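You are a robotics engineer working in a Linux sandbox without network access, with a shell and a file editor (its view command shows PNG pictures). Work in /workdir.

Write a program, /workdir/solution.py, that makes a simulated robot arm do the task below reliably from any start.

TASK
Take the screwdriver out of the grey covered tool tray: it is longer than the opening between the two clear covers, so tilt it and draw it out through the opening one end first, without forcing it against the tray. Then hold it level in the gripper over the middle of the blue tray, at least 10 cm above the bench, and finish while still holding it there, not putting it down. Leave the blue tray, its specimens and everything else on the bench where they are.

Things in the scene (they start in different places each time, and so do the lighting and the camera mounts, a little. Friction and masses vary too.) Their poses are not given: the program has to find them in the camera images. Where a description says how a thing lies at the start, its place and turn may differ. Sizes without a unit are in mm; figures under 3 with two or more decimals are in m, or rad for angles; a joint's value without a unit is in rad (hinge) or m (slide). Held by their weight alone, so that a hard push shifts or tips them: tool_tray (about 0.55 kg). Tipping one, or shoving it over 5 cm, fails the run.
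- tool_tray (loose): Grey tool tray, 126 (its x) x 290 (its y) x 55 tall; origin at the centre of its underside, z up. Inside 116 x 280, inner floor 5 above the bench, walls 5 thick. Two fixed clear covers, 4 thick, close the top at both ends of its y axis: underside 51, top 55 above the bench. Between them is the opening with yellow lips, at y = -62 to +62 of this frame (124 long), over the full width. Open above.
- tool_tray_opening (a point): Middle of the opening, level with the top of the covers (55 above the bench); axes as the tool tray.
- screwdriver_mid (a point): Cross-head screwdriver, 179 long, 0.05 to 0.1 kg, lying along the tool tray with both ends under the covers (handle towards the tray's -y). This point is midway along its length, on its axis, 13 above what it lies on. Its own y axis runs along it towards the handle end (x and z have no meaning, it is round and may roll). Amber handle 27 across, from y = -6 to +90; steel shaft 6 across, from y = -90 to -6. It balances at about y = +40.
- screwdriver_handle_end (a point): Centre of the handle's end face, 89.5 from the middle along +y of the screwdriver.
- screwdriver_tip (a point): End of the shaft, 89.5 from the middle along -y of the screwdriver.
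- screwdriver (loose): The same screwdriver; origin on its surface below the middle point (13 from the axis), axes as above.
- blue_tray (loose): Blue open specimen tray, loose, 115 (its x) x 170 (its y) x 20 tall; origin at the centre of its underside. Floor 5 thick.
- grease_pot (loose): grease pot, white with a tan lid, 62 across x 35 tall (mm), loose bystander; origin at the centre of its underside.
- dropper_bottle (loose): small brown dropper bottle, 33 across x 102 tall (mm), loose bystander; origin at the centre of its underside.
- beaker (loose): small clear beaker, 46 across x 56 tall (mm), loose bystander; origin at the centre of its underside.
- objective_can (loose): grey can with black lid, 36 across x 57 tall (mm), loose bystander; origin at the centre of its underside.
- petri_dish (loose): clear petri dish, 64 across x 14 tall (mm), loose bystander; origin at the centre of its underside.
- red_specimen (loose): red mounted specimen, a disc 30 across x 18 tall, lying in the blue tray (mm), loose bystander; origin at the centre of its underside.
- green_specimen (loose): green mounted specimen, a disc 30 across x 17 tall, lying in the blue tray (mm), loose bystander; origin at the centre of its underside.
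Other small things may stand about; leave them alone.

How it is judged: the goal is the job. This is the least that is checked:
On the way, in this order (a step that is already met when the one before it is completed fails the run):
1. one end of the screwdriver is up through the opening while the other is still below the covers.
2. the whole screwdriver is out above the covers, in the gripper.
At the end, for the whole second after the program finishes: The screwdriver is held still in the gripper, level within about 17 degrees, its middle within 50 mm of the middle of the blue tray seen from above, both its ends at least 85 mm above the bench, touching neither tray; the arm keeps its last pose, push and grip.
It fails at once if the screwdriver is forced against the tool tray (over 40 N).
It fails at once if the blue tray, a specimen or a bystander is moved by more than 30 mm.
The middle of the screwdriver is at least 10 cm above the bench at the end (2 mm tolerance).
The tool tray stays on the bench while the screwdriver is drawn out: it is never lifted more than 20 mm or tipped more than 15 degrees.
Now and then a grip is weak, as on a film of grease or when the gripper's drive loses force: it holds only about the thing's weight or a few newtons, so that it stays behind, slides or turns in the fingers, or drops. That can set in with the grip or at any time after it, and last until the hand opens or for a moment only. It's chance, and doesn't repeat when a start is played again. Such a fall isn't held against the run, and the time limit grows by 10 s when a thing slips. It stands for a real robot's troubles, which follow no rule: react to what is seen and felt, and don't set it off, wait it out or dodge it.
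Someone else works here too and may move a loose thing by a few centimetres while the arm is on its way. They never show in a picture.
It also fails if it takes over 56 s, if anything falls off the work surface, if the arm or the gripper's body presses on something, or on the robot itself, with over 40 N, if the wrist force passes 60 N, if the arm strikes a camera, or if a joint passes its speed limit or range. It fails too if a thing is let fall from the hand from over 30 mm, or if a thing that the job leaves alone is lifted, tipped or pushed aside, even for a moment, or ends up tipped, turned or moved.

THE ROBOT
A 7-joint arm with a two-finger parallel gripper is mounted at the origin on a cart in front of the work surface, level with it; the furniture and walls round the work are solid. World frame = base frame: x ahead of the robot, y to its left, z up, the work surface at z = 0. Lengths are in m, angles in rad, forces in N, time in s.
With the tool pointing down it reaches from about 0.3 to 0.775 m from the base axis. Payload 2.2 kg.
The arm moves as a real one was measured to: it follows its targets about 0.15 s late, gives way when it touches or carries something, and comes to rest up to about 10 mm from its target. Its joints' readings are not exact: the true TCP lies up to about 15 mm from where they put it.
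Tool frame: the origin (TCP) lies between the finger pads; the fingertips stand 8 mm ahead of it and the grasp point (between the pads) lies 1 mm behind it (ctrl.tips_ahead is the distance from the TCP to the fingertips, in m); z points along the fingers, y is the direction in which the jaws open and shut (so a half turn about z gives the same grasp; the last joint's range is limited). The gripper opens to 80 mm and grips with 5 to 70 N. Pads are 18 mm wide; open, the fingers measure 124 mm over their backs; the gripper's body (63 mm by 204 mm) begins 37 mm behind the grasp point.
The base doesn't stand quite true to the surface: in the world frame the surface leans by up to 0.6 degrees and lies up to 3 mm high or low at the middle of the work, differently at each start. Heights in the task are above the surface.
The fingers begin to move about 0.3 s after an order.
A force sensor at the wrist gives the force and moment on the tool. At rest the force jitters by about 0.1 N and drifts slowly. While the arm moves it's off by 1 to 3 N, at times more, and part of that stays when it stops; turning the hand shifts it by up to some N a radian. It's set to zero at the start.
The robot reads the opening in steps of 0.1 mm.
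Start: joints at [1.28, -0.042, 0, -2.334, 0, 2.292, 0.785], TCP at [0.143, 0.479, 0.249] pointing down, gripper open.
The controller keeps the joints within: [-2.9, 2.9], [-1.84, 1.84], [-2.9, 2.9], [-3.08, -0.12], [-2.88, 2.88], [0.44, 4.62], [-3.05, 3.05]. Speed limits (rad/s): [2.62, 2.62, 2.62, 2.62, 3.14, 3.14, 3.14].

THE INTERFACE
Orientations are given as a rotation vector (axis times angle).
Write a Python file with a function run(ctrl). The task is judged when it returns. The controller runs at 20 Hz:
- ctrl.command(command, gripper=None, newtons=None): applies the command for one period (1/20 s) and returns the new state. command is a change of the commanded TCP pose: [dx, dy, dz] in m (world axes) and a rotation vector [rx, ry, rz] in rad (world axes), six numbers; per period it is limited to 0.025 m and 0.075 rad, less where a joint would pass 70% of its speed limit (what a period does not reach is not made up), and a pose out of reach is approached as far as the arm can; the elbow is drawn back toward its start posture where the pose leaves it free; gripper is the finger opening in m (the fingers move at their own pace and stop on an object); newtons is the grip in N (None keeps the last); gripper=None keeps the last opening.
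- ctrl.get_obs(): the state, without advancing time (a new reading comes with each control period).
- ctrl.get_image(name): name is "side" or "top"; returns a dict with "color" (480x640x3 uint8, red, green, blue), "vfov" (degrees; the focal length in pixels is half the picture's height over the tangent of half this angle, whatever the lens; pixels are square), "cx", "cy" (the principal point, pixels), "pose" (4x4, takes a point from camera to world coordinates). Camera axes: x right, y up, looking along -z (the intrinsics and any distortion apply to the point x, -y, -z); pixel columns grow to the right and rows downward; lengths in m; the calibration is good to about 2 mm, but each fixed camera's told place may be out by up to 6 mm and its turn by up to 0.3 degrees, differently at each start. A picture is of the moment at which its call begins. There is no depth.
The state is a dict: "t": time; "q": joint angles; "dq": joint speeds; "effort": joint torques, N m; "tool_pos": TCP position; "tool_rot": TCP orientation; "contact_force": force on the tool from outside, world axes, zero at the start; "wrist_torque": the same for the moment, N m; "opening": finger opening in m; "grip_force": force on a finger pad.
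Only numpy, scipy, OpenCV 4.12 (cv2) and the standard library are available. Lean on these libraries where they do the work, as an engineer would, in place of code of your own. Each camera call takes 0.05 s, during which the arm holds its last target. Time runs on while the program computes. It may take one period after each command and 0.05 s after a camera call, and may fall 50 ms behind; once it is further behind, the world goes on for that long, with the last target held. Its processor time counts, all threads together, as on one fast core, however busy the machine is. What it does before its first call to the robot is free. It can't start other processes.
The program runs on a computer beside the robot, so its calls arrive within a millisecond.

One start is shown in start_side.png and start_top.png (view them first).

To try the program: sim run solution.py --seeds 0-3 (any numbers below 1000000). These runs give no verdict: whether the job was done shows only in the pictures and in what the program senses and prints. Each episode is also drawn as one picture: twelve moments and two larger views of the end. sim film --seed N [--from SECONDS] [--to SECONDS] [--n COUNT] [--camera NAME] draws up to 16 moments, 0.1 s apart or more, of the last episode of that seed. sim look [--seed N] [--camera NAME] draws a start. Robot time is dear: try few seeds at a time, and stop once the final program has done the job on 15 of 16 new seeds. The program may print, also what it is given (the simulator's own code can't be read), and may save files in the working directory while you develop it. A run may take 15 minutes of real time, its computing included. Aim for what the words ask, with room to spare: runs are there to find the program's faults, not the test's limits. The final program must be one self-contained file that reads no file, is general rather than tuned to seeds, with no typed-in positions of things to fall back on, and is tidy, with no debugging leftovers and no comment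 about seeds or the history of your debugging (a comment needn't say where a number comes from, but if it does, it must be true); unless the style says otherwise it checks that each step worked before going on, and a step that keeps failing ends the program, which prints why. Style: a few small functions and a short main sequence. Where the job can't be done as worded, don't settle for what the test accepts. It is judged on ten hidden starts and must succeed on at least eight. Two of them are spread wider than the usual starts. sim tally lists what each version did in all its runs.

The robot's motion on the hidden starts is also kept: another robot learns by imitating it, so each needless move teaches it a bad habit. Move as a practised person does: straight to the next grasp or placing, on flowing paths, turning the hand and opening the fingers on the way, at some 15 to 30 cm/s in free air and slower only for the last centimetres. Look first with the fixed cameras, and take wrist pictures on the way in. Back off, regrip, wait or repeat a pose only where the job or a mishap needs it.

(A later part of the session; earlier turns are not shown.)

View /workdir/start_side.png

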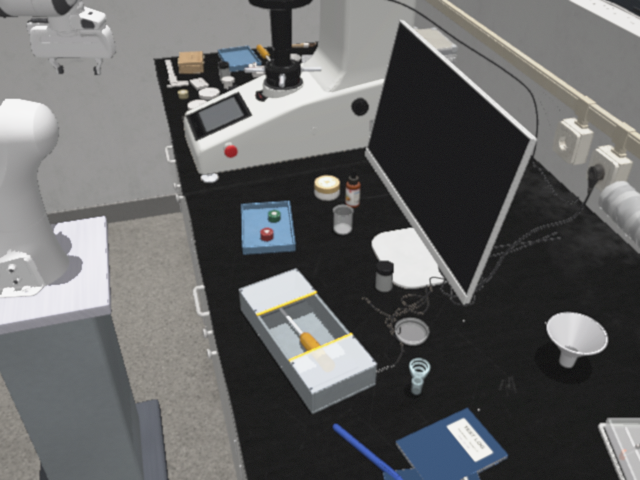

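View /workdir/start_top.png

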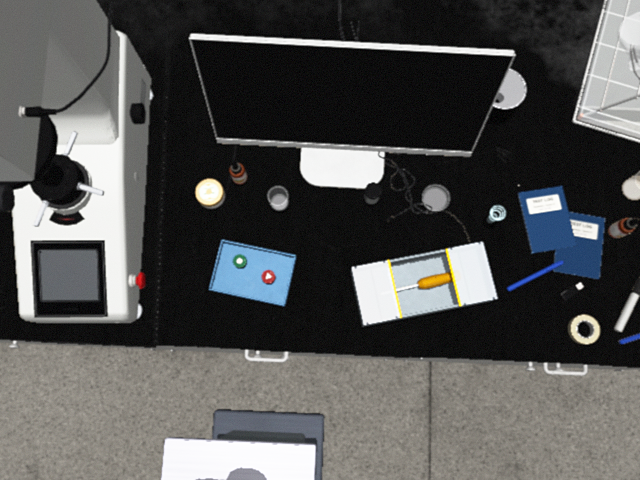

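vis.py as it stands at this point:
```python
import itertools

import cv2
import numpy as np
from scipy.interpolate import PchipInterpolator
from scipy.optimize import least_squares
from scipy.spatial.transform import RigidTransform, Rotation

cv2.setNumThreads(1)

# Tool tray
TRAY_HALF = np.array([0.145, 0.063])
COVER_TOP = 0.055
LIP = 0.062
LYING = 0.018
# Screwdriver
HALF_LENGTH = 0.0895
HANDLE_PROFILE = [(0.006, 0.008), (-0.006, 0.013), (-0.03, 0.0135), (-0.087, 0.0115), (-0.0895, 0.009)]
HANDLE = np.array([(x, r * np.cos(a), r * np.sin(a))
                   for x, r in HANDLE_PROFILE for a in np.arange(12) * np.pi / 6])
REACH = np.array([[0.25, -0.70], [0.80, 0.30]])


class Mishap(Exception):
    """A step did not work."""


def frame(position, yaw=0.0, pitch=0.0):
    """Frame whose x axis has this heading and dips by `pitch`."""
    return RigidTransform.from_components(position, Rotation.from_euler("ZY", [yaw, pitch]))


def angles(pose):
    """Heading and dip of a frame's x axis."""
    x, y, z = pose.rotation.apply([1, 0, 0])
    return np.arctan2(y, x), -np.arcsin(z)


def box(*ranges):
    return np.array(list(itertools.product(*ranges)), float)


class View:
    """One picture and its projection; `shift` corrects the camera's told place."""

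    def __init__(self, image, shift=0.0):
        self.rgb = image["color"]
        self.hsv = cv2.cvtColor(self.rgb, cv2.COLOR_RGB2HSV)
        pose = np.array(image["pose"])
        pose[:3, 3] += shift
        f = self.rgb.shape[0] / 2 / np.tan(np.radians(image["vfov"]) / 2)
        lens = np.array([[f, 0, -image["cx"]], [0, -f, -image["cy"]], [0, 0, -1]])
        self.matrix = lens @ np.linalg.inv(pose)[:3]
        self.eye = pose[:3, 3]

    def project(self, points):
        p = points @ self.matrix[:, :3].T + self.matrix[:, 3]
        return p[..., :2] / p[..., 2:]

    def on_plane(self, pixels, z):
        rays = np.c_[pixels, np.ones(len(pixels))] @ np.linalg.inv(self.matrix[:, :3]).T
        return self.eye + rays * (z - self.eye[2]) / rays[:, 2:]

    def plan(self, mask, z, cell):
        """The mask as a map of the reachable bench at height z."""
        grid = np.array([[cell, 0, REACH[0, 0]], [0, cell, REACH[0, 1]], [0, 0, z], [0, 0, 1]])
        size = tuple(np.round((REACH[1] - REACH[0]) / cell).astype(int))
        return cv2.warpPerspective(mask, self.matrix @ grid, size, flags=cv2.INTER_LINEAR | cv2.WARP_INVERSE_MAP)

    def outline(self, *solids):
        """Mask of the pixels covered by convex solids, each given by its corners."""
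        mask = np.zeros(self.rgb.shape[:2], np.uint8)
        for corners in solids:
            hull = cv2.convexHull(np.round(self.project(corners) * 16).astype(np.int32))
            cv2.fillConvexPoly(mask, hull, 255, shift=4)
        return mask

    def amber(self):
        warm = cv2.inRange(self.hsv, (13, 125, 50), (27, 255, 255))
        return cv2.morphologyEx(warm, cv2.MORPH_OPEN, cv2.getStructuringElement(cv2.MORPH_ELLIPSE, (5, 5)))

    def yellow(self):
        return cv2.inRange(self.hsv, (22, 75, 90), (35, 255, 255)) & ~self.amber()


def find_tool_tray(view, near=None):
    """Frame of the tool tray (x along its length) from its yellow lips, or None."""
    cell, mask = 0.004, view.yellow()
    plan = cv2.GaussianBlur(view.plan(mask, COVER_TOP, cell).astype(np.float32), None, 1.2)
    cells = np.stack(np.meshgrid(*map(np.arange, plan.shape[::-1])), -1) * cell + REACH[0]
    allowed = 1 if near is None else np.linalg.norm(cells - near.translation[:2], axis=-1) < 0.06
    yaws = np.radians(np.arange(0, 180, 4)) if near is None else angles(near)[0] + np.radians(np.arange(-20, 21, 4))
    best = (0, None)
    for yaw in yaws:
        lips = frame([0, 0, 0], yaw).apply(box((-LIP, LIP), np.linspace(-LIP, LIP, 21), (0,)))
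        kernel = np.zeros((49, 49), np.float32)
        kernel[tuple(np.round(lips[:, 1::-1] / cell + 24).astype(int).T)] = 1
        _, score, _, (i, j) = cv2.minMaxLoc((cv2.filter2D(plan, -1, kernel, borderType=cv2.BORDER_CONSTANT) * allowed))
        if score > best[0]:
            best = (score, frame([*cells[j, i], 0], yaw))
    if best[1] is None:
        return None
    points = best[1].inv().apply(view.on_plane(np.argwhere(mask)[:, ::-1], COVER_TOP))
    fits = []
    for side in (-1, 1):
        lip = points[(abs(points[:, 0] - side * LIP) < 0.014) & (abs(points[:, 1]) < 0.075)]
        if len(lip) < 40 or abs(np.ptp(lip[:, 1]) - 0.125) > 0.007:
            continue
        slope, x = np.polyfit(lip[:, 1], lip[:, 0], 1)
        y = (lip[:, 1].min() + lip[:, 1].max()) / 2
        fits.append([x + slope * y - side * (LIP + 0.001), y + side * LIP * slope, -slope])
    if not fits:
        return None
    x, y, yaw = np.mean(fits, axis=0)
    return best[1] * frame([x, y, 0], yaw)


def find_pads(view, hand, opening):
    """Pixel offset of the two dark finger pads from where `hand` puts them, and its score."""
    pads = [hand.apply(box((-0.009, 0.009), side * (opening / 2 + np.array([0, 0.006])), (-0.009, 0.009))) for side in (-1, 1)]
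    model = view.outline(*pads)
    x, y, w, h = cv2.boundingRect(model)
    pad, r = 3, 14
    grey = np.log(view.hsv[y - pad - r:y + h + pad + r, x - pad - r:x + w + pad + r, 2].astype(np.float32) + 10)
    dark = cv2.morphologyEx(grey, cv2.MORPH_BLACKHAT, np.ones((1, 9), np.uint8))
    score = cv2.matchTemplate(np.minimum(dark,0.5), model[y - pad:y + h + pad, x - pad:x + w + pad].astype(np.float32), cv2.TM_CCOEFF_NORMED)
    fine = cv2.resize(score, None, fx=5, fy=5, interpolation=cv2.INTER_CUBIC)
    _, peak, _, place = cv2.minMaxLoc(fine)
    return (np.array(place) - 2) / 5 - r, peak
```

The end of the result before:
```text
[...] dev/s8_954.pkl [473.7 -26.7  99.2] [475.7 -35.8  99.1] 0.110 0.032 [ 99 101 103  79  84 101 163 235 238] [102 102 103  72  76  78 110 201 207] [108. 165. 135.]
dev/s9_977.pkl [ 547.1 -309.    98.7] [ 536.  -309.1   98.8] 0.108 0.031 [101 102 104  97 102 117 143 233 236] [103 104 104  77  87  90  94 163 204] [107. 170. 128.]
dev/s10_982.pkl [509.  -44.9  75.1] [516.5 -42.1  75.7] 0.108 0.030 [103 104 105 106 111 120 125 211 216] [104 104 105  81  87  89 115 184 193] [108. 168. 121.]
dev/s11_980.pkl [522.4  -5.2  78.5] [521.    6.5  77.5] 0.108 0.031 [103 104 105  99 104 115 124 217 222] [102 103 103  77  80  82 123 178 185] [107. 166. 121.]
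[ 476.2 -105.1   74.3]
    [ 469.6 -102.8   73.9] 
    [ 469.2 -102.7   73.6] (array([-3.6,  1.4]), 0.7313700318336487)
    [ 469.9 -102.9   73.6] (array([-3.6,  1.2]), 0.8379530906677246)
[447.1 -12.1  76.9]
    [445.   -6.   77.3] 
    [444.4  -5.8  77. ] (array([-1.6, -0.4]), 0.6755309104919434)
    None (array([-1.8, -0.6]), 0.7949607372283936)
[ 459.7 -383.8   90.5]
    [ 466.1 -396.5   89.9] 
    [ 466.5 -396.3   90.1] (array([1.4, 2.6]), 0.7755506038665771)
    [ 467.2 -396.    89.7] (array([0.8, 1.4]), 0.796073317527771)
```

```bash
cd /workdir; cat > t5.py <<'E'
import pickle,glob,os,time
from vis import *
rows=[]
for f in sorted(glob.glob('dev/s*.pkl'),key=os.path.getmtime):
    d=pickle.load(open(f,'rb'));v=View(d['top']);T=find_tool_tray(v)
    M=T.as_matrix();res=0.00025
    A=M@np.array([[res,0,-.11],[0,res,-.03],[0,0,.018],[0,0,1]])
    r=cv2.warpPerspective(v.rgb[...,::-1].copy(),v.matrix@A,(880,240),flags=cv2.INTER_CUBIC|cv2.WARP_INVERSE_MAP)
    for x in (-89.5,0,6,89.5): cv2.line(r,(int((x+110)*4),0),(int((x+110)*4),40),(0,0,255))
    cv2.line(r,(0,120),(40,120),(0,0,255))
    rows.append(r)
cv2.imwrite('z.png',np.hstack([np.vstack(rows[:6]),np.vstack(rows[6:])]))
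E
python3 t5.py
```

View /workdir/z.png

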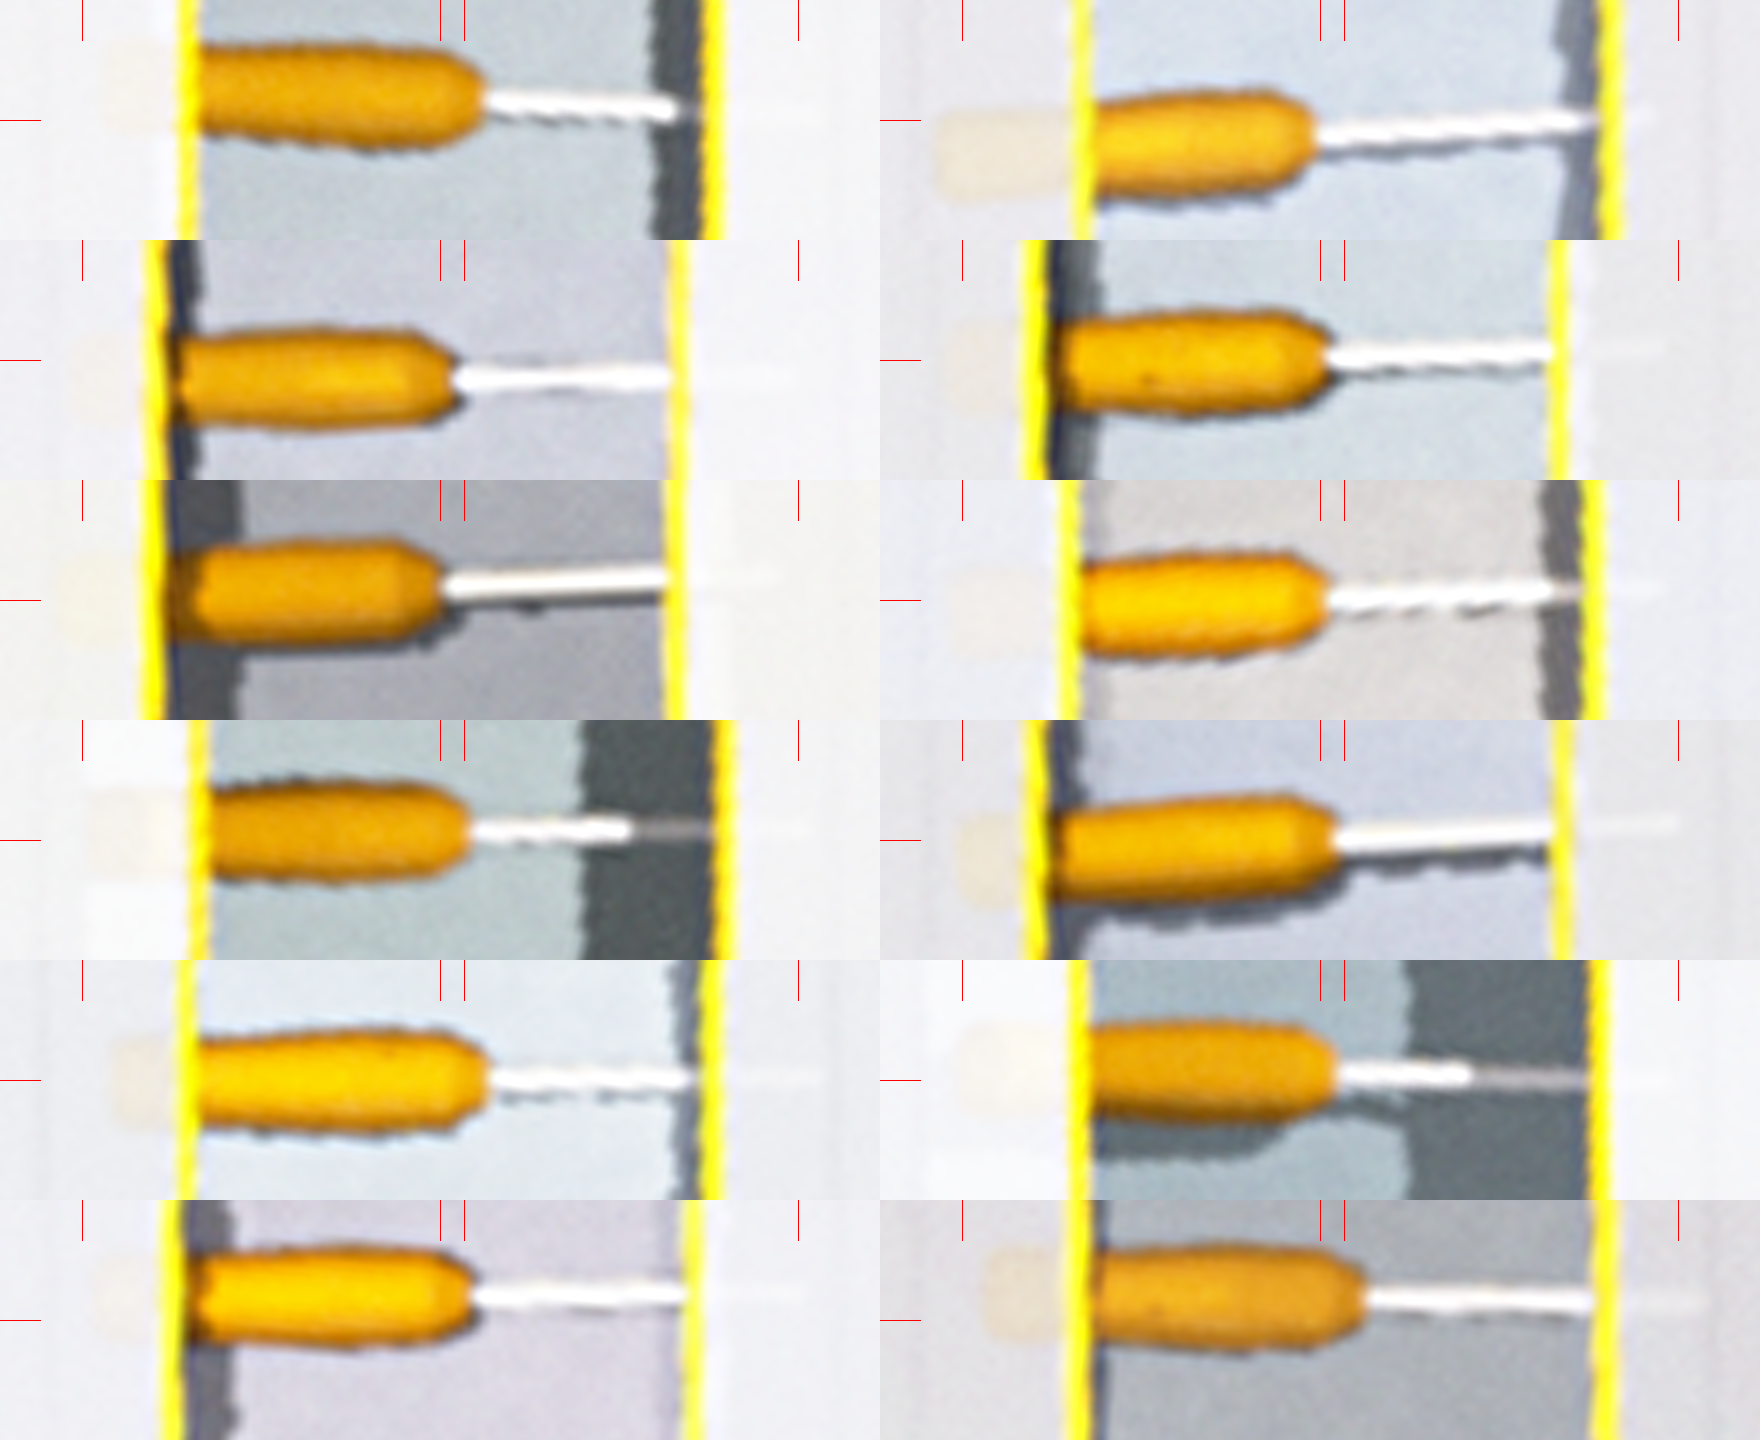

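```bash
cd /workdir; python3 - <<'E'
s=open('vis.py').read()
s=s.replace("[(0.006, 0.008), (-0.006, 0.013), (-0.03, 0.0135), (-0.087, 0.0115), (-0.0895, 0.009)]","[(0.006, 0.006), (-0.006, 0.012), (-0.028, 0.0133), (-0.0895, 0.0105)]")
s=s.replace("(22, 75, 90), (35, 255, 255)) & ~self.amber()","(19, 75, 90), (35, 255, 255)) & ~cv2.dilate(self.amber(), None)")
s+='''

def covers(tray):
    return [tray.apply(box(side * np.array([LIP - 0.002, TRAY_HALF[0]]), (-TRAY_HALF[1], TRAY_HALF[1]), (COVER_TOP,))) for side in (-1, 1)]


def fit_handle(views, guess, slack, hidden):
    """Pose of the screwdriver whose handle fits the amber outlines, and the misfit in pixels."""
    edges = []
    for view in views:
        near = cv2.dilate(view.outline(guess.apply(HANDLE)), np.ones((31, 31), np.uint8))
        contours = cv2.findContours(view.amber() & near, cv2.RETR_EXTERNAL, cv2.CHAIN_APPROX_NONE)[0]
        if contours:
            pixels = np.concatenate(contours)[:, 0]
            cut = cv2.dilate(view.outline(*hidden), None, iterations=2)[pixels[:, 1], pixels[:, 0]] > 0
            edges.append((view, pixels, cut))
    if not edges:
        return None, np.inf

    def pose(v):
        d = v * slack
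        return guess * frame(d[:3], *d[3:])

    def misfit(v):
        solid, out = pose(v).apply(HANDLE), [v]
        for view, pixels, cut in edges:
            lines = ConvexHull(view.project(solid)).equations
            outside = (pixels @ lines[:, :2].T + lines[:, 2]).max(axis=1) + 0.5
            out.append(np.where(cut, np.maximum(outside, 0), outside))
        return np.concatenate(out)

    fit = least_squares(misfit, np.zeros(5), loss="soft_l1", max_nfev=15, ftol=1e-3)
    return pose(fit.x), np.sqrt(np.mean(fit.fun[5:] ** 2))


def find_blue_tray(views):
    cell = 0.002
    plan = np.max([view.plan(cv2.inRange(view.hsv, (96, 60, 85), (108, 140, 255)), 0.012, cell) for view in views], axis=0)
    plan = cv2.morphologyEx(cv2.inRange(plan, 128, 255), cv2.MORPH_OPEN, np.ones((5, 5), np.uint8))
    for contour in cv2.findContours(plan, cv2.RETR_EXTERNAL, cv2.CHAIN_APPROX_SIMPLE)[0]:
        middle, size, _ = cv2.minAreaRect(contour)
        if np.allclose(np.sort(size) * cell, (0.115, 0.170), atol=0.02):
            return REACH[0] + np.array(middle) * cell
    return None
'''
s=s.replace("from scipy.spatial.transform","from scipy.spatial import ConvexHull\nfrom scipy.spatial.transform")
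open('vis.py','w').write(s)
E
cat > mot.py <<'E'

TOOL_DOWN = RigidTransform.from_rotation(Rotation.from_euler("x", np.pi))
PERIOD = 0.05


def moved(pose, shift):
    return RigidTransform.from_translation(shift) * pose


def difference(a, b):
    return np.r_[a.translation - b.translation, (a.rotation * b.rotation.inv()).as_rotvec()]


def displaced(pose, d):
    return RigidTransform.from_components(pose.translation + d[:3], Rotation.from_rotvec(d[3:]) * pose.rotation)


class Arm:
    def __init__(self, ctrl):
        self.ctrl = ctrl
        self.state = ctrl.get_obs()
        self.offset = np.zeros(3)
        self.trim = np.zeros(6)
        self.sent = self.reading()
        self.targets = [self.sent] * 4

    def reading(self):
        return RigidTransform.from_components(self.state["tool_pos"], Rotation.from_rotvec(self.state["tool_rot"]))

    def pose(self):
        return moved(self.reading(), self.offset)

    def target(self):
        return moved(self.targets[-1], self.offset)

    def step(self, pose=None, opening=None, newtons=None):
        target = self.targets[-1] if pose is None else moved(pose, -self.offset)
        self.targets = self.targets[1:] + [target]
        limit = np.repeat([0.015, 0.05], 3)
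        self.trim = np.clip(self.trim + 0.1 * difference(self.targets[0], self.reading()), -limit, limit)
        wanted = displaced(target, self.trim)
        self.state = self.ctrl.command(difference(wanted, self.sent), opening, newtons)
        self.sent = wanted

    def halt(self):
        self.targets = [self.reading()] * 4

    def follow(self, poses, speeds, opening=None):
        start = self.target()
        weight = np.repeat([1, 0.15], 3)
        knots = np.array([np.zeros(6)] + [difference(p, start) for p in poses]) * weight
        chord = np.r_[0, np.cumsum(np.linalg.norm(np.diff(knots, axis=0), axis=1) + 1e-5)]
        curve = PchipInterpolator(chord, knots)
        u = np.linspace(0, chord[-1], 300)
        ds = np.linalg.norm(np.diff(curve(u), axis=0), axis=1)
        s = np.r_[0, np.cumsum(ds)]
        leg = np.searchsorted(chord, u).clip(1, len(poses)) - 1
        accel = 0.6
        cap = np.minimum(np.broadcast_to(speeds, len(poses))[leg] ** 2, accel / (np.linalg.norm(curve(u, 2), axis=1) + 1e-6))
        cap[[0, -1]] = 0
        v = np.sqrt((cap + 2 * accel * abs(s[:, None] - s)).min(axis=1))
        t = np.r_[0, np.cumsum(2 * ds / (v[1:] + v[:-1]))]
        for now in np.arange(PERIOD, t[-1] + PERIOD, PERIOD):
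            here = np.interp(now, t, u)
            self.step(displaced(start, curve(here) / weight), opening)
            yield np.interp(here, chord, np.arange(len(chord)))


def arc(start, goal):
    d = difference(goal, start)
    path = []
    for f in np.linspace(0, 1, 9)[1:]:
        h = 1 - (1 - f) ** 2
        pose = displaced(start, d * [h, h, f * f, h, h, h])
        path.append(pose)
    r = [np.hypot(*p.translation[:2]) for p in path]
    push = max(0, min(0.42, r[-1]) - min(r))
    out = np.array([-d[1], d[0], 0]) / np.hypot(*d[:2])
    out *= np.sign(out @ start.translation)
    return [moved(p, out * push * 4 * h * (1 - h)) for p, h in zip(path, 1 - np.linspace(1, 0, 9)[1:] ** 2)]


def run(ctrl):
    snap = getattr(ctrl, 'snap', lambda *a, **k: None)
    arm = Arm(ctrl)
    top = View(ctrl.get_image("top")); im = ctrl.get_image("side")
    tray = find_tool_tray(top)
    shift = tray.translation - find_tool_tray(View(im), tray).translation
    tool, err = fit_handle([top], tray * frame([0, 0, LYING]), np.array([.02, .02, .0001, .1, .001]), covers(tray))
    blue = find_blue_tray([top])
    print(difference(tool, tray), err, blue, shift)
    grasp = tool * frame([-0.032, 0, 0]) * TOOL_DOWN
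    for _ in arm.follow(arc(arm.target(), moved(grasp, [0, 0, 0.085])), 0.3, 0.05): pass
    hand = arm.pose(); side = View(ctrl.get_image("side"), shift)
    px, sc = find_pads(side, hand, arm.state['opening'])
    J = (side.project(hand.translation + np.eye(3) * 0.001) - side.project(hand.translation)).T / 0.001
    arm.offset += np.linalg.pinv(J) @ px
    print('pads', px, sc, arm.offset, difference(find_tool_tray(side, tray), tray))
    base = None
    for k in arm.follow([moved(grasp, [0, 0, z]) for z in (0.05, 0.014, -0.02)], [0.15, 0.12, 0.03]):
        if k < 1: base = arm.state['contact_force']
        elif (arm.state['contact_force'] - base)[2] > 5: break
    arm.halt()
    dz = LYING - 0.001 - arm.pose().translation[2]
    ray = hand.translation - side.eye
    arm.offset += ray / ray[2] * dz
    print('contact', arm.state['t'], dz, arm.offset, difference(arm.pose(), grasp))
    p = moved(arm.pose(), [0, 0, 0.0015])
    for i in range(20):
        arm.step(p, 0.0, 40)
        if arm.state['grip_force'] > 30: break
    snap('grip', arm=arm, tray=tray, shift=shift)
    rel = (tool.inv() * arm.pose()).translation
    hold = frame([rel[0], 0, 0.003]) * TOOL_DOWN
    print('hold', rel, arm.state['opening'], arm.state['grip_force'])
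    x0 = (tray.inv() * tool).translation[0] + HALF_LENGTH
    way = [(x0 + 0.006, 0.024, 0), (0.120, 0.025, 0), (0.128, 0.022, 6), (0.124, 0.019, 15), (0.100, 0.022, 22), (0.050, 0.034, 23), (0.035, 0.075, 17)]
    path = [tray * frame([x, 0, z], 0, np.radians(a)) * frame([-HALF_LENGTH, 0, 0]) * hold for x, z, a in way]
    last = 0
    for k in arm.follow(path, [.05, .08, .08, .1, .12, .12, .15]):
        if int(k) > last and int(k) in (2, 4, 6, 7): snap('way%d' % k, arm=arm, hold=hold)
        last = int(k)
    goal = frame([*blue, 0.14], angles(tray)[0]) * hold
    for k in arm.follow([goal], 0.25): pass
    for i in range(8): arm.step()
    snap('end', arm=arm, hold=hold)
E
cat > harness.py <<'E'
import numpy as np, pickle, os, time, traceback
NS={}
exec(compile(open(SRC).read(),SRC,'exec'),NS)
class Rec:
    def __init__(s,c): s.c=c; s.log=[]; s.pics=[]; s.snaps=[]; s.tips_ahead=c.tips_ahead
    def get_obs(s): return s.c.get_obs()
    def command(s,cmd,gripper=None,newtons=None):
        o=s.c.command(cmd,gripper,newtons); s.log.append((np.array(cmd),gripper,newtons,o)); return o
    def get_image(s,n):
        o=s.c.get_obs(); im=s.c.get_image(n); s.pics.append((n,o,im)); return im
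    def snap(s,name,arm=None,**k):
        s.get_image('side'); s.get_image('top')
        s.snaps.append((name,len(s.pics)-2,arm.offset.copy(),{a:(b.as_matrix() if hasattr(b,'as_matrix') else b) for a,b in k.items()}))
def run(ctrl):
    np.set_printoptions(precision=4,suppress=True,linewidth=200)
    r=Rec(ctrl)
    try: NS['run'](r)
    finally:
        name='/workdir/dev/r_%s_%d.pk'%(time.strftime('%H%M%S'),os.getpid()); print(name)
        pickle.dump((r.log,r.pics,r.snaps),open(name,'wb'))
E
cat vis.py mot.py > draft.py; (echo "SRC='/workdir/draft.py'"; cat harness.py) > h.py; sim run h.py --seeds 0-2
```

```text
seed 0: ran (11.37 s, 0.12 s of it while the program computed)
  peaks (forces smoothed over 0.04 s; joint_speed as a share of its limit): {'wrist_N': 9.66, 'joint_speed': 0.46}
  printed:
    [ 0.0058  0.0022  0.018   0.     -0.      0.0455] 0.4399086272340222 [ 0.6003 -0.4   ] [ 0.0066 -0.0026  0.    ]
    pads [0.  1.4] 0.8627781271934509 [-0.0006 -0.0016 -0.0023] [-0.0006  0.0001  0.      0.      0.     -0.0124]
    contact 4.575 -0.002350540625365962 [ 0.0001  0.0017 -0.0046] [ 0.0024  0.003  -0.001   0.0073 -0.008  -0.0055]
    hold [-0.0287 -0.0044 -0.0011] 0.026265 40.30260945275586
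    /workdir/dev/r_074516_1237.pk
seed 1: ran (12.77 s, 0.12 s of it while the program computed)
  peaks (forces smoothed over 0.04 s; joint_speed as a share of its limit): {'wrist_N': 12.8, 'joint_speed': 0.31}
  printed:
    [ 0.0023 -0.0057  0.018  -0.      0.     -0.0214] 0.3104859187628863 [ 0.5096 -0.0021] [-0.0062  0.0126  0.    ]
    pads [-4.6 -2.6] 0.8242677450180054 [-0.0065  0.005   0.0033] [-0.0001  0.0007  0.      0.      0.     -0.0092]
    contact 5.325 -0.008228446933422218 [-0.0047  0.0126 -0.005 ] [ 0.0029  0.0075 -0.001   0.0006 -0.0043  0.007 ]
    hold [-0.0288 -0.002  -0.0012] 0.026368 41.53197189385537
    /workdir/dev/r_074517_1238.pk
seed 2: ran (11.27 s, 0.07 s of it while the program computed)
  peaks (forces smoothed over 0.04 s; joint_speed as a share of its limit): {'wrist_N': 8.97, 'joint_speed': 0.38}
  printed:
    [ 0.0019 -0.0006  0.018   0.     -0.      0.0026] 0.4499568399697913 [ 0.5776 -0.3651] [ 0.0019 -0.0062  0.    ]
    pads [-0.4  0.4] 0.8164824843406677 [-0.001  -0.0003 -0.0006] [0.0009 0.0004 0.     0.     0.     0.022 ]
    contact 4.2667 -0.0007560056866919643 [-0.0008  0.0008 -0.0014] [ 0.0026  0.0009 -0.001   0.0062 -0.0048 -0.0051]
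    hold [-0.0306 -0.0043 -0.0011] 0.026161999999999998 40.0334056180327
    /workdir/dev/r_074522_1239.pk
seed 0 drawn, picture: /workdir/pics/film_18_0.png
seed 1 drawn, picture: /workdir/pics/film_18_1.png
seed 2 drawn, picture: /workdir/pics/film_18_2.png
3 run
```

View /workdir/pics/film_18_0.png

```bash
cd /workdir; cat > t6.py <<'E'
import pickle,glob,sys
from draft import *
np.set_printoptions(precision=3,suppress=True,linewidth=200)
rows=[]
for f in sys.argv[1:]:
    log,pics,snaps=pickle.load(open(f,'rb'))
    shift=snaps[0][3]['shift'];hold=RigidTransform.from_matrix(snaps[1][3]['hold'])
    for j in (0,1):
        r=[]
        for name,i,off,k in snaps:
            n,o,im=pics[i+j]; v=View(im,shift if n=='side' else 0)
            H=RigidTransform.from_components(o['tool_pos']+off,Rotation.from_rotvec(o['tool_rot']))
            S=H*hold.inv(); W=50 if j==0 else 80; sc=320/(2*W)
            u,w=v.project(H.translation).astype(int)
            c=cv2.resize(np.pad(v.rgb,((99,99),(99,99),(0,0)))[w-W+99:w+W+99,u-W+99:u+W+99,::-1],(320,320),interpolation=cv2.INTER_CUBIC)
            tr=lambda p:((v.project(p)-[u-W,w-W]+.5)*sc).astype(np.int32)
            cv2.polylines(c,[cv2.convexHull(tr(S.apply(HANDLE)))],True,(255,0,0))
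            cv2.circle(c,tuple(tr(S.apply([HALF_LENGTH,0,0]))),3,(0,0,255))
            r.append(c)
        rows.append(np.hstack(r))
cv2.imwrite('z.png',np.vstack(rows))
for c,g,n,o in log[70:]: print(np.r_[o['t'],o['tool_pos'],o['contact_force'],o['wrist_torque'],o['opening']*1e3,o['grip_force']])
E
python3 t6.py dev/r_0745*.pk | awk 'NR<45||NR%4==0'
```

View /workdir/z.png

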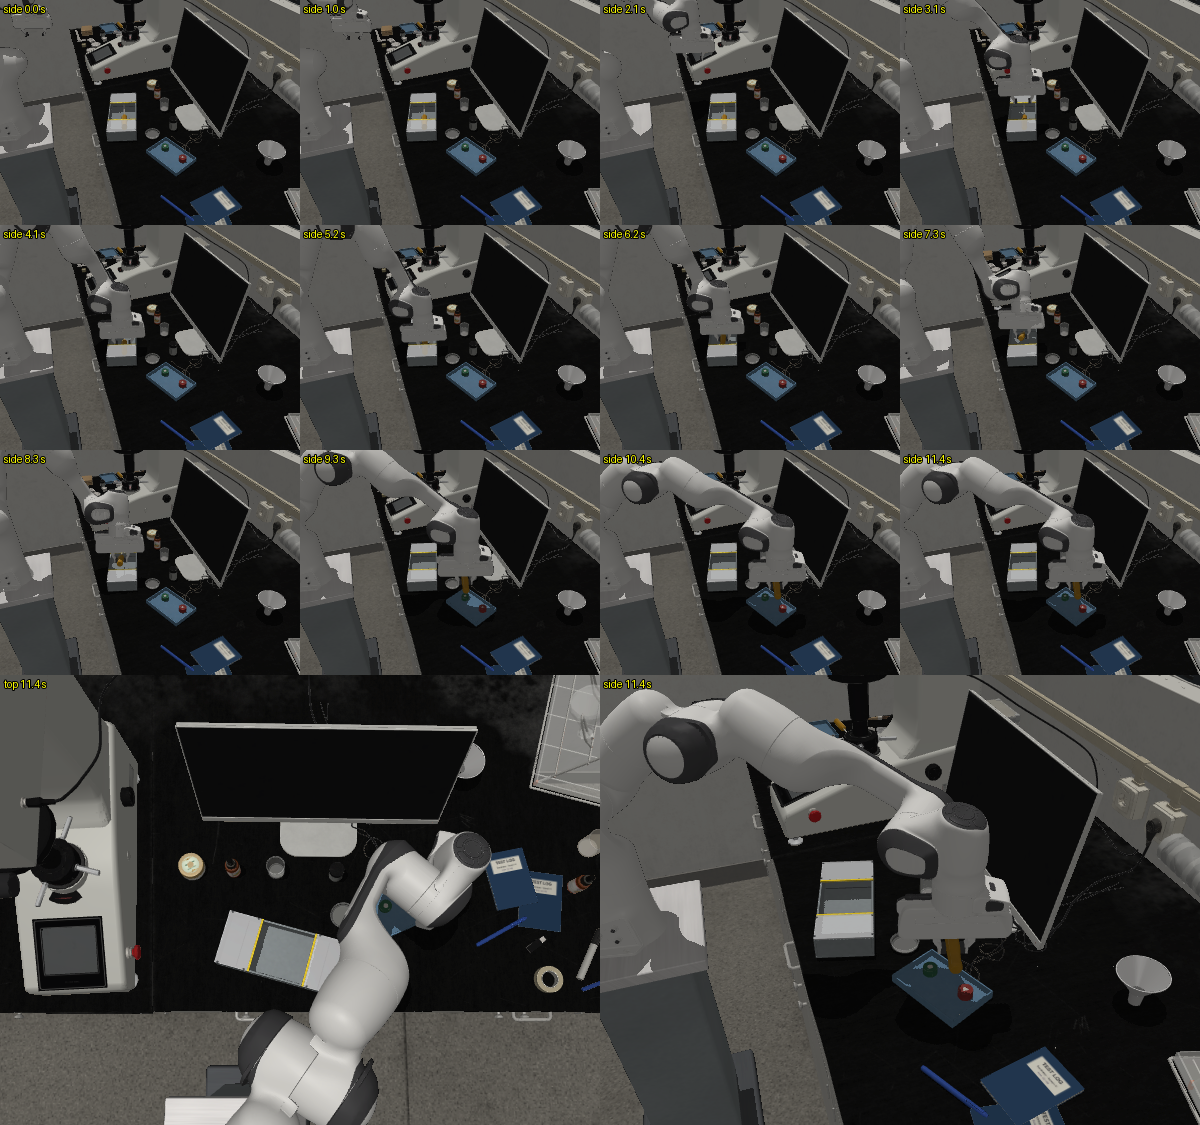

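```text
[ 3.767  0.439 -0.044  0.036 -1.377  0.948 -0.652 -0.03   0.045 -0.003 49.955  0.   ]
[ 3.817  0.439 -0.044  0.03  -0.488  0.481  0.068 -0.025  0.041 -0.005 49.955  0.   ]
[ 3.867  0.44  -0.044  0.026 -0.367 -0.134  0.135 -0.024  0.029  0.002 49.955  0.   ]
[ 3.917  0.441 -0.044  0.023 -0.029  0.487 -0.333 -0.013 -0.002 -0.004 49.955  0.   ]
[ 3.967  0.443 -0.045  0.021  0.216  0.197 -0.534 -0.039 -0.003 -0.008 49.955  0.   ]
[ 4.017  0.444 -0.045  0.02   0.297  0.095 -0.81  -0.035 -0.022  0.001 49.955  0.   ]
[ 4.067  0.444 -0.045  0.019  0.888 -0.464 -0.585 -0.027 -0.015 -0.005 49.955  0.   ]
[ 4.117  0.445 -0.045  0.019  0.023 -0.42   0.23  -0.036 -0.017 -0.013 49.955  0.   ]
[ 4.167  0.445 -0.044  0.019 -0.577 -0.118  0.162 -0.04  -0.009  0.008 49.955  0.   ]
[ 4.217  0.445 -0.044  0.019  0.086  0.026  0.14  -0.04   0.007  0.001 49.955  0.   ]
[ 4.267  0.445 -0.044  0.018 -3.485  0.155  6.52  -0.093  0.555 -0.006 49.955  2.039]
[ 4.317  0.445 -0.044  0.018 -4.146  0.182  8.551 -0.103  0.611  0.01  49.955  2.651]
[ 4.367  0.445 -0.044  0.018 -4.09   0.111  7.671 -0.059  0.6    0.005 49.955  2.823]
[ 4.417  0.446 -0.044  0.018 -3.416 -0.053  6.387 -0.037  0.55   0.005 49.955  2.733]
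[ 4.467  0.446 -0.044  0.018 -3.808  0.82   7.648  0.017  0.584  0.005 49.955  3.388]
[ 4.517  0.446 -0.044  0.018 -4.09   0.453  8.319  0.005  0.613  0.012 49.955  3.773]
[ 4.567  0.446 -0.044  0.018 -3.851  0.623  8.487  0.021  0.63  -0.003 49.955  4.079]
[ 4.617  0.447 -0.044  0.018  0.32  -0.376  0.573 -0.049  0.01  -0.007 47.792  0.   ]
[ 4.667  0.447 -0.044  0.018  0.334 -0.013  0.35  -0.056  0.014 -0.014 43.775  0.   ]
[ 4.717  0.447 -0.044  0.018  0.266 -0.327  0.382 -0.04   0.026 -0.007 39.14   0.001]
[ 4.767  0.447 -0.044  0.018  0.291  0.149  0.221 -0.051  0.014 -0.007 34.299  0.026]
[ 4.817  0.447 -0.044  0.018  0.162  0.252  0.394 -0.043  0.06   0.003 29.355  0.217]
[ 4.867  0.447 -0.045  0.018  0.107 -0.085 -0.128 -0.054 -0.006  0.001 26.162 40.033]
[ 5.017  0.447 -0.045  0.018 -2.069  0.259  2.217  0.021  0.412  0.009 26.162 41.63 ]
[ 5.067  0.447 -0.045  0.018 -2.376 -0.101  2.471  0.003  0.447  0.01  26.162 41.756]
[ 5.117  0.447 -0.044  0.018 -1.792 -1.211  1.967 -0.183  0.365 -0.01  26.162 41.4  ]
[ 5.167  0.447 -0.044  0.018 -0.369 -1.339  0.735 -0.206  0.063 -0.011 26.162 40.33 ]
[ 5.217  0.447 -0.044  0.018 -0.517 -1.356  0.868 -0.234  0.086 -0.021 26.162 40.353]
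[ 5.267  0.448 -0.044  0.018  0.052 -0.499 -0.106 -0.067  0.046  0.008 26.162 39.982]
[ 5.317  0.448 -0.043  0.019  0.162 -0.308 -1.481 -0.071  0.029  0.006 26.162 39.982]
[ 5.367  0.448 -0.041  0.019 -0.291 -0.362 -1.386 -0.106  0.027 -0.002 26.162 39.983]
[ 5.417  0.449 -0.039  0.02  -0.868 -0.162 -0.852 -0.105  0.017 -0.003 26.162 39.982]
[ 5.467  0.45  -0.035  0.021 -0.232 -0.91  -1.036 -0.088  0.027 -0.005 26.162 39.982]
[ 5.517  0.45  -0.031  0.022 -1.37  -0.801 -0.44  -0.059  0.032  0.003 26.162 39.982]
[ 5.567  0.451 -0.025  0.023 -0.86   0.627 -0.54  -0.034  0.027 -0.006 26.162 39.982]
[ 5.717  0.453 -0.011  0.026  0.832  0.571 -0.07   0.111  0.011  0.005 26.162 39.982]
[ 5.767  0.453 -0.008  0.026  0.122 -0.411 -0.104  0.022  0.028  0.001 26.162 39.983]
[ 5.817  0.453 -0.007  0.027  0.053 -0.041 -1.437  0.029  0.028  0.003 26.162 39.982]
[ 5.867  0.452 -0.006  0.028 -0.292 -1.404 -1.113 -0.     0.014 -0.005 26.162 39.981]
[ 5.917  0.452 -0.006  0.029 -0.295 -1.433 -0.975 -0.008  0.014 -0.007 26.162 39.983]
[ 5.967  0.452 -0.005  0.03  -0.767 -0.131 -1.163 -0.003 -0.007  0.007 26.162 39.982]
[ 6.017  0.451 -0.004  0.033 -0.119 -0.282 -1.19   0.042 -0.01   0.002 26.162 39.983]
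[ 6.067  0.451 -0.002  0.035 -1.082 -0.177 -0.134  0.105 -0.015 -0.    26.162 39.981]
[ 6.117  0.45  -0.001  0.038 -0.271 -0.261 -1.171  0.148 -0.023 -0.003 26.162 39.982]
[ 6.417  0.448  0.001  0.058  0.021  0.381 -0.497  0.396 -0.12  -0.001 26.162 39.983]
[ 6.617  0.446 -0.009  0.064 -0.274 -1.131 -1.969  0.57  -0.148  0.    26.162 39.982]
[ 6.817  0.445 -0.03   0.073  2.216  0.945 -0.095  0.625 -0.149 -0.007 26.162 39.982]
[ 7.017  0.442 -0.056  0.081  1.049  0.331 -0.775  0.673 -0.201  0.021 26.162 39.982]
[ 7.317  0.433 -0.083  0.091 -1.144 -0.028 -1.379  0.697 -0.177 -0.008 26.162 39.982]
[ 7.517  0.432 -0.094  0.106  1.369  0.19  -1.225  0.558 -0.168  0.018 26.162 39.982]
[ 7.817  0.426 -0.097  0.124 -0.912 -0.005  0.075  0.481 -0.094 -0.005 26.162 39.982]
[ 8.017  0.427 -0.099  0.124 -0.571  1.533 -0.392  0.598 -0.053 -0.022 26.162 39.983]
[ 8.217  0.441 -0.133  0.13  -1.151 -0.059 -0.676  0.428 -0.039 -0.012 26.162 39.982]
[ 8.417  0.465 -0.185  0.135  0.813 -1.41  -0.206  0.247 -0.04   0.001 26.162 39.983]
[ 8.617  0.492 -0.232  0.132 -0.156 -0.494 -2.839  0.222 -0.051  0.015 26.162 39.984]
[ 8.817  0.516 -0.278  0.131  0.368 -1.137 -0.939  0.183 -0.019 -0.001 26.162 39.982]
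[ 9.017  0.536 -0.322  0.136 -1.297 -0.201 -0.646  0.109 -0.021 -0.004 26.162 39.983]
[ 9.217  0.556 -0.365  0.142  1.414 -0.448 -2.744 -0.029 -0.027  0.011 26.162 39.982]
[ 9.417  0.572 -0.396  0.141 -0.155 -0.608 -0.326 -0.15  -0.036  0.008 26.162 39.983]
[ 9.617  0.581 -0.405  0.138  0.134 -0.887 -1.365 -0.148 -0.025  0.004 26.162 39.983]
[ 9.817  0.584 -0.401  0.138  0.041 -0.244 -1.231 -0.094 -0.02  -0.003 26.162 39.983]
```

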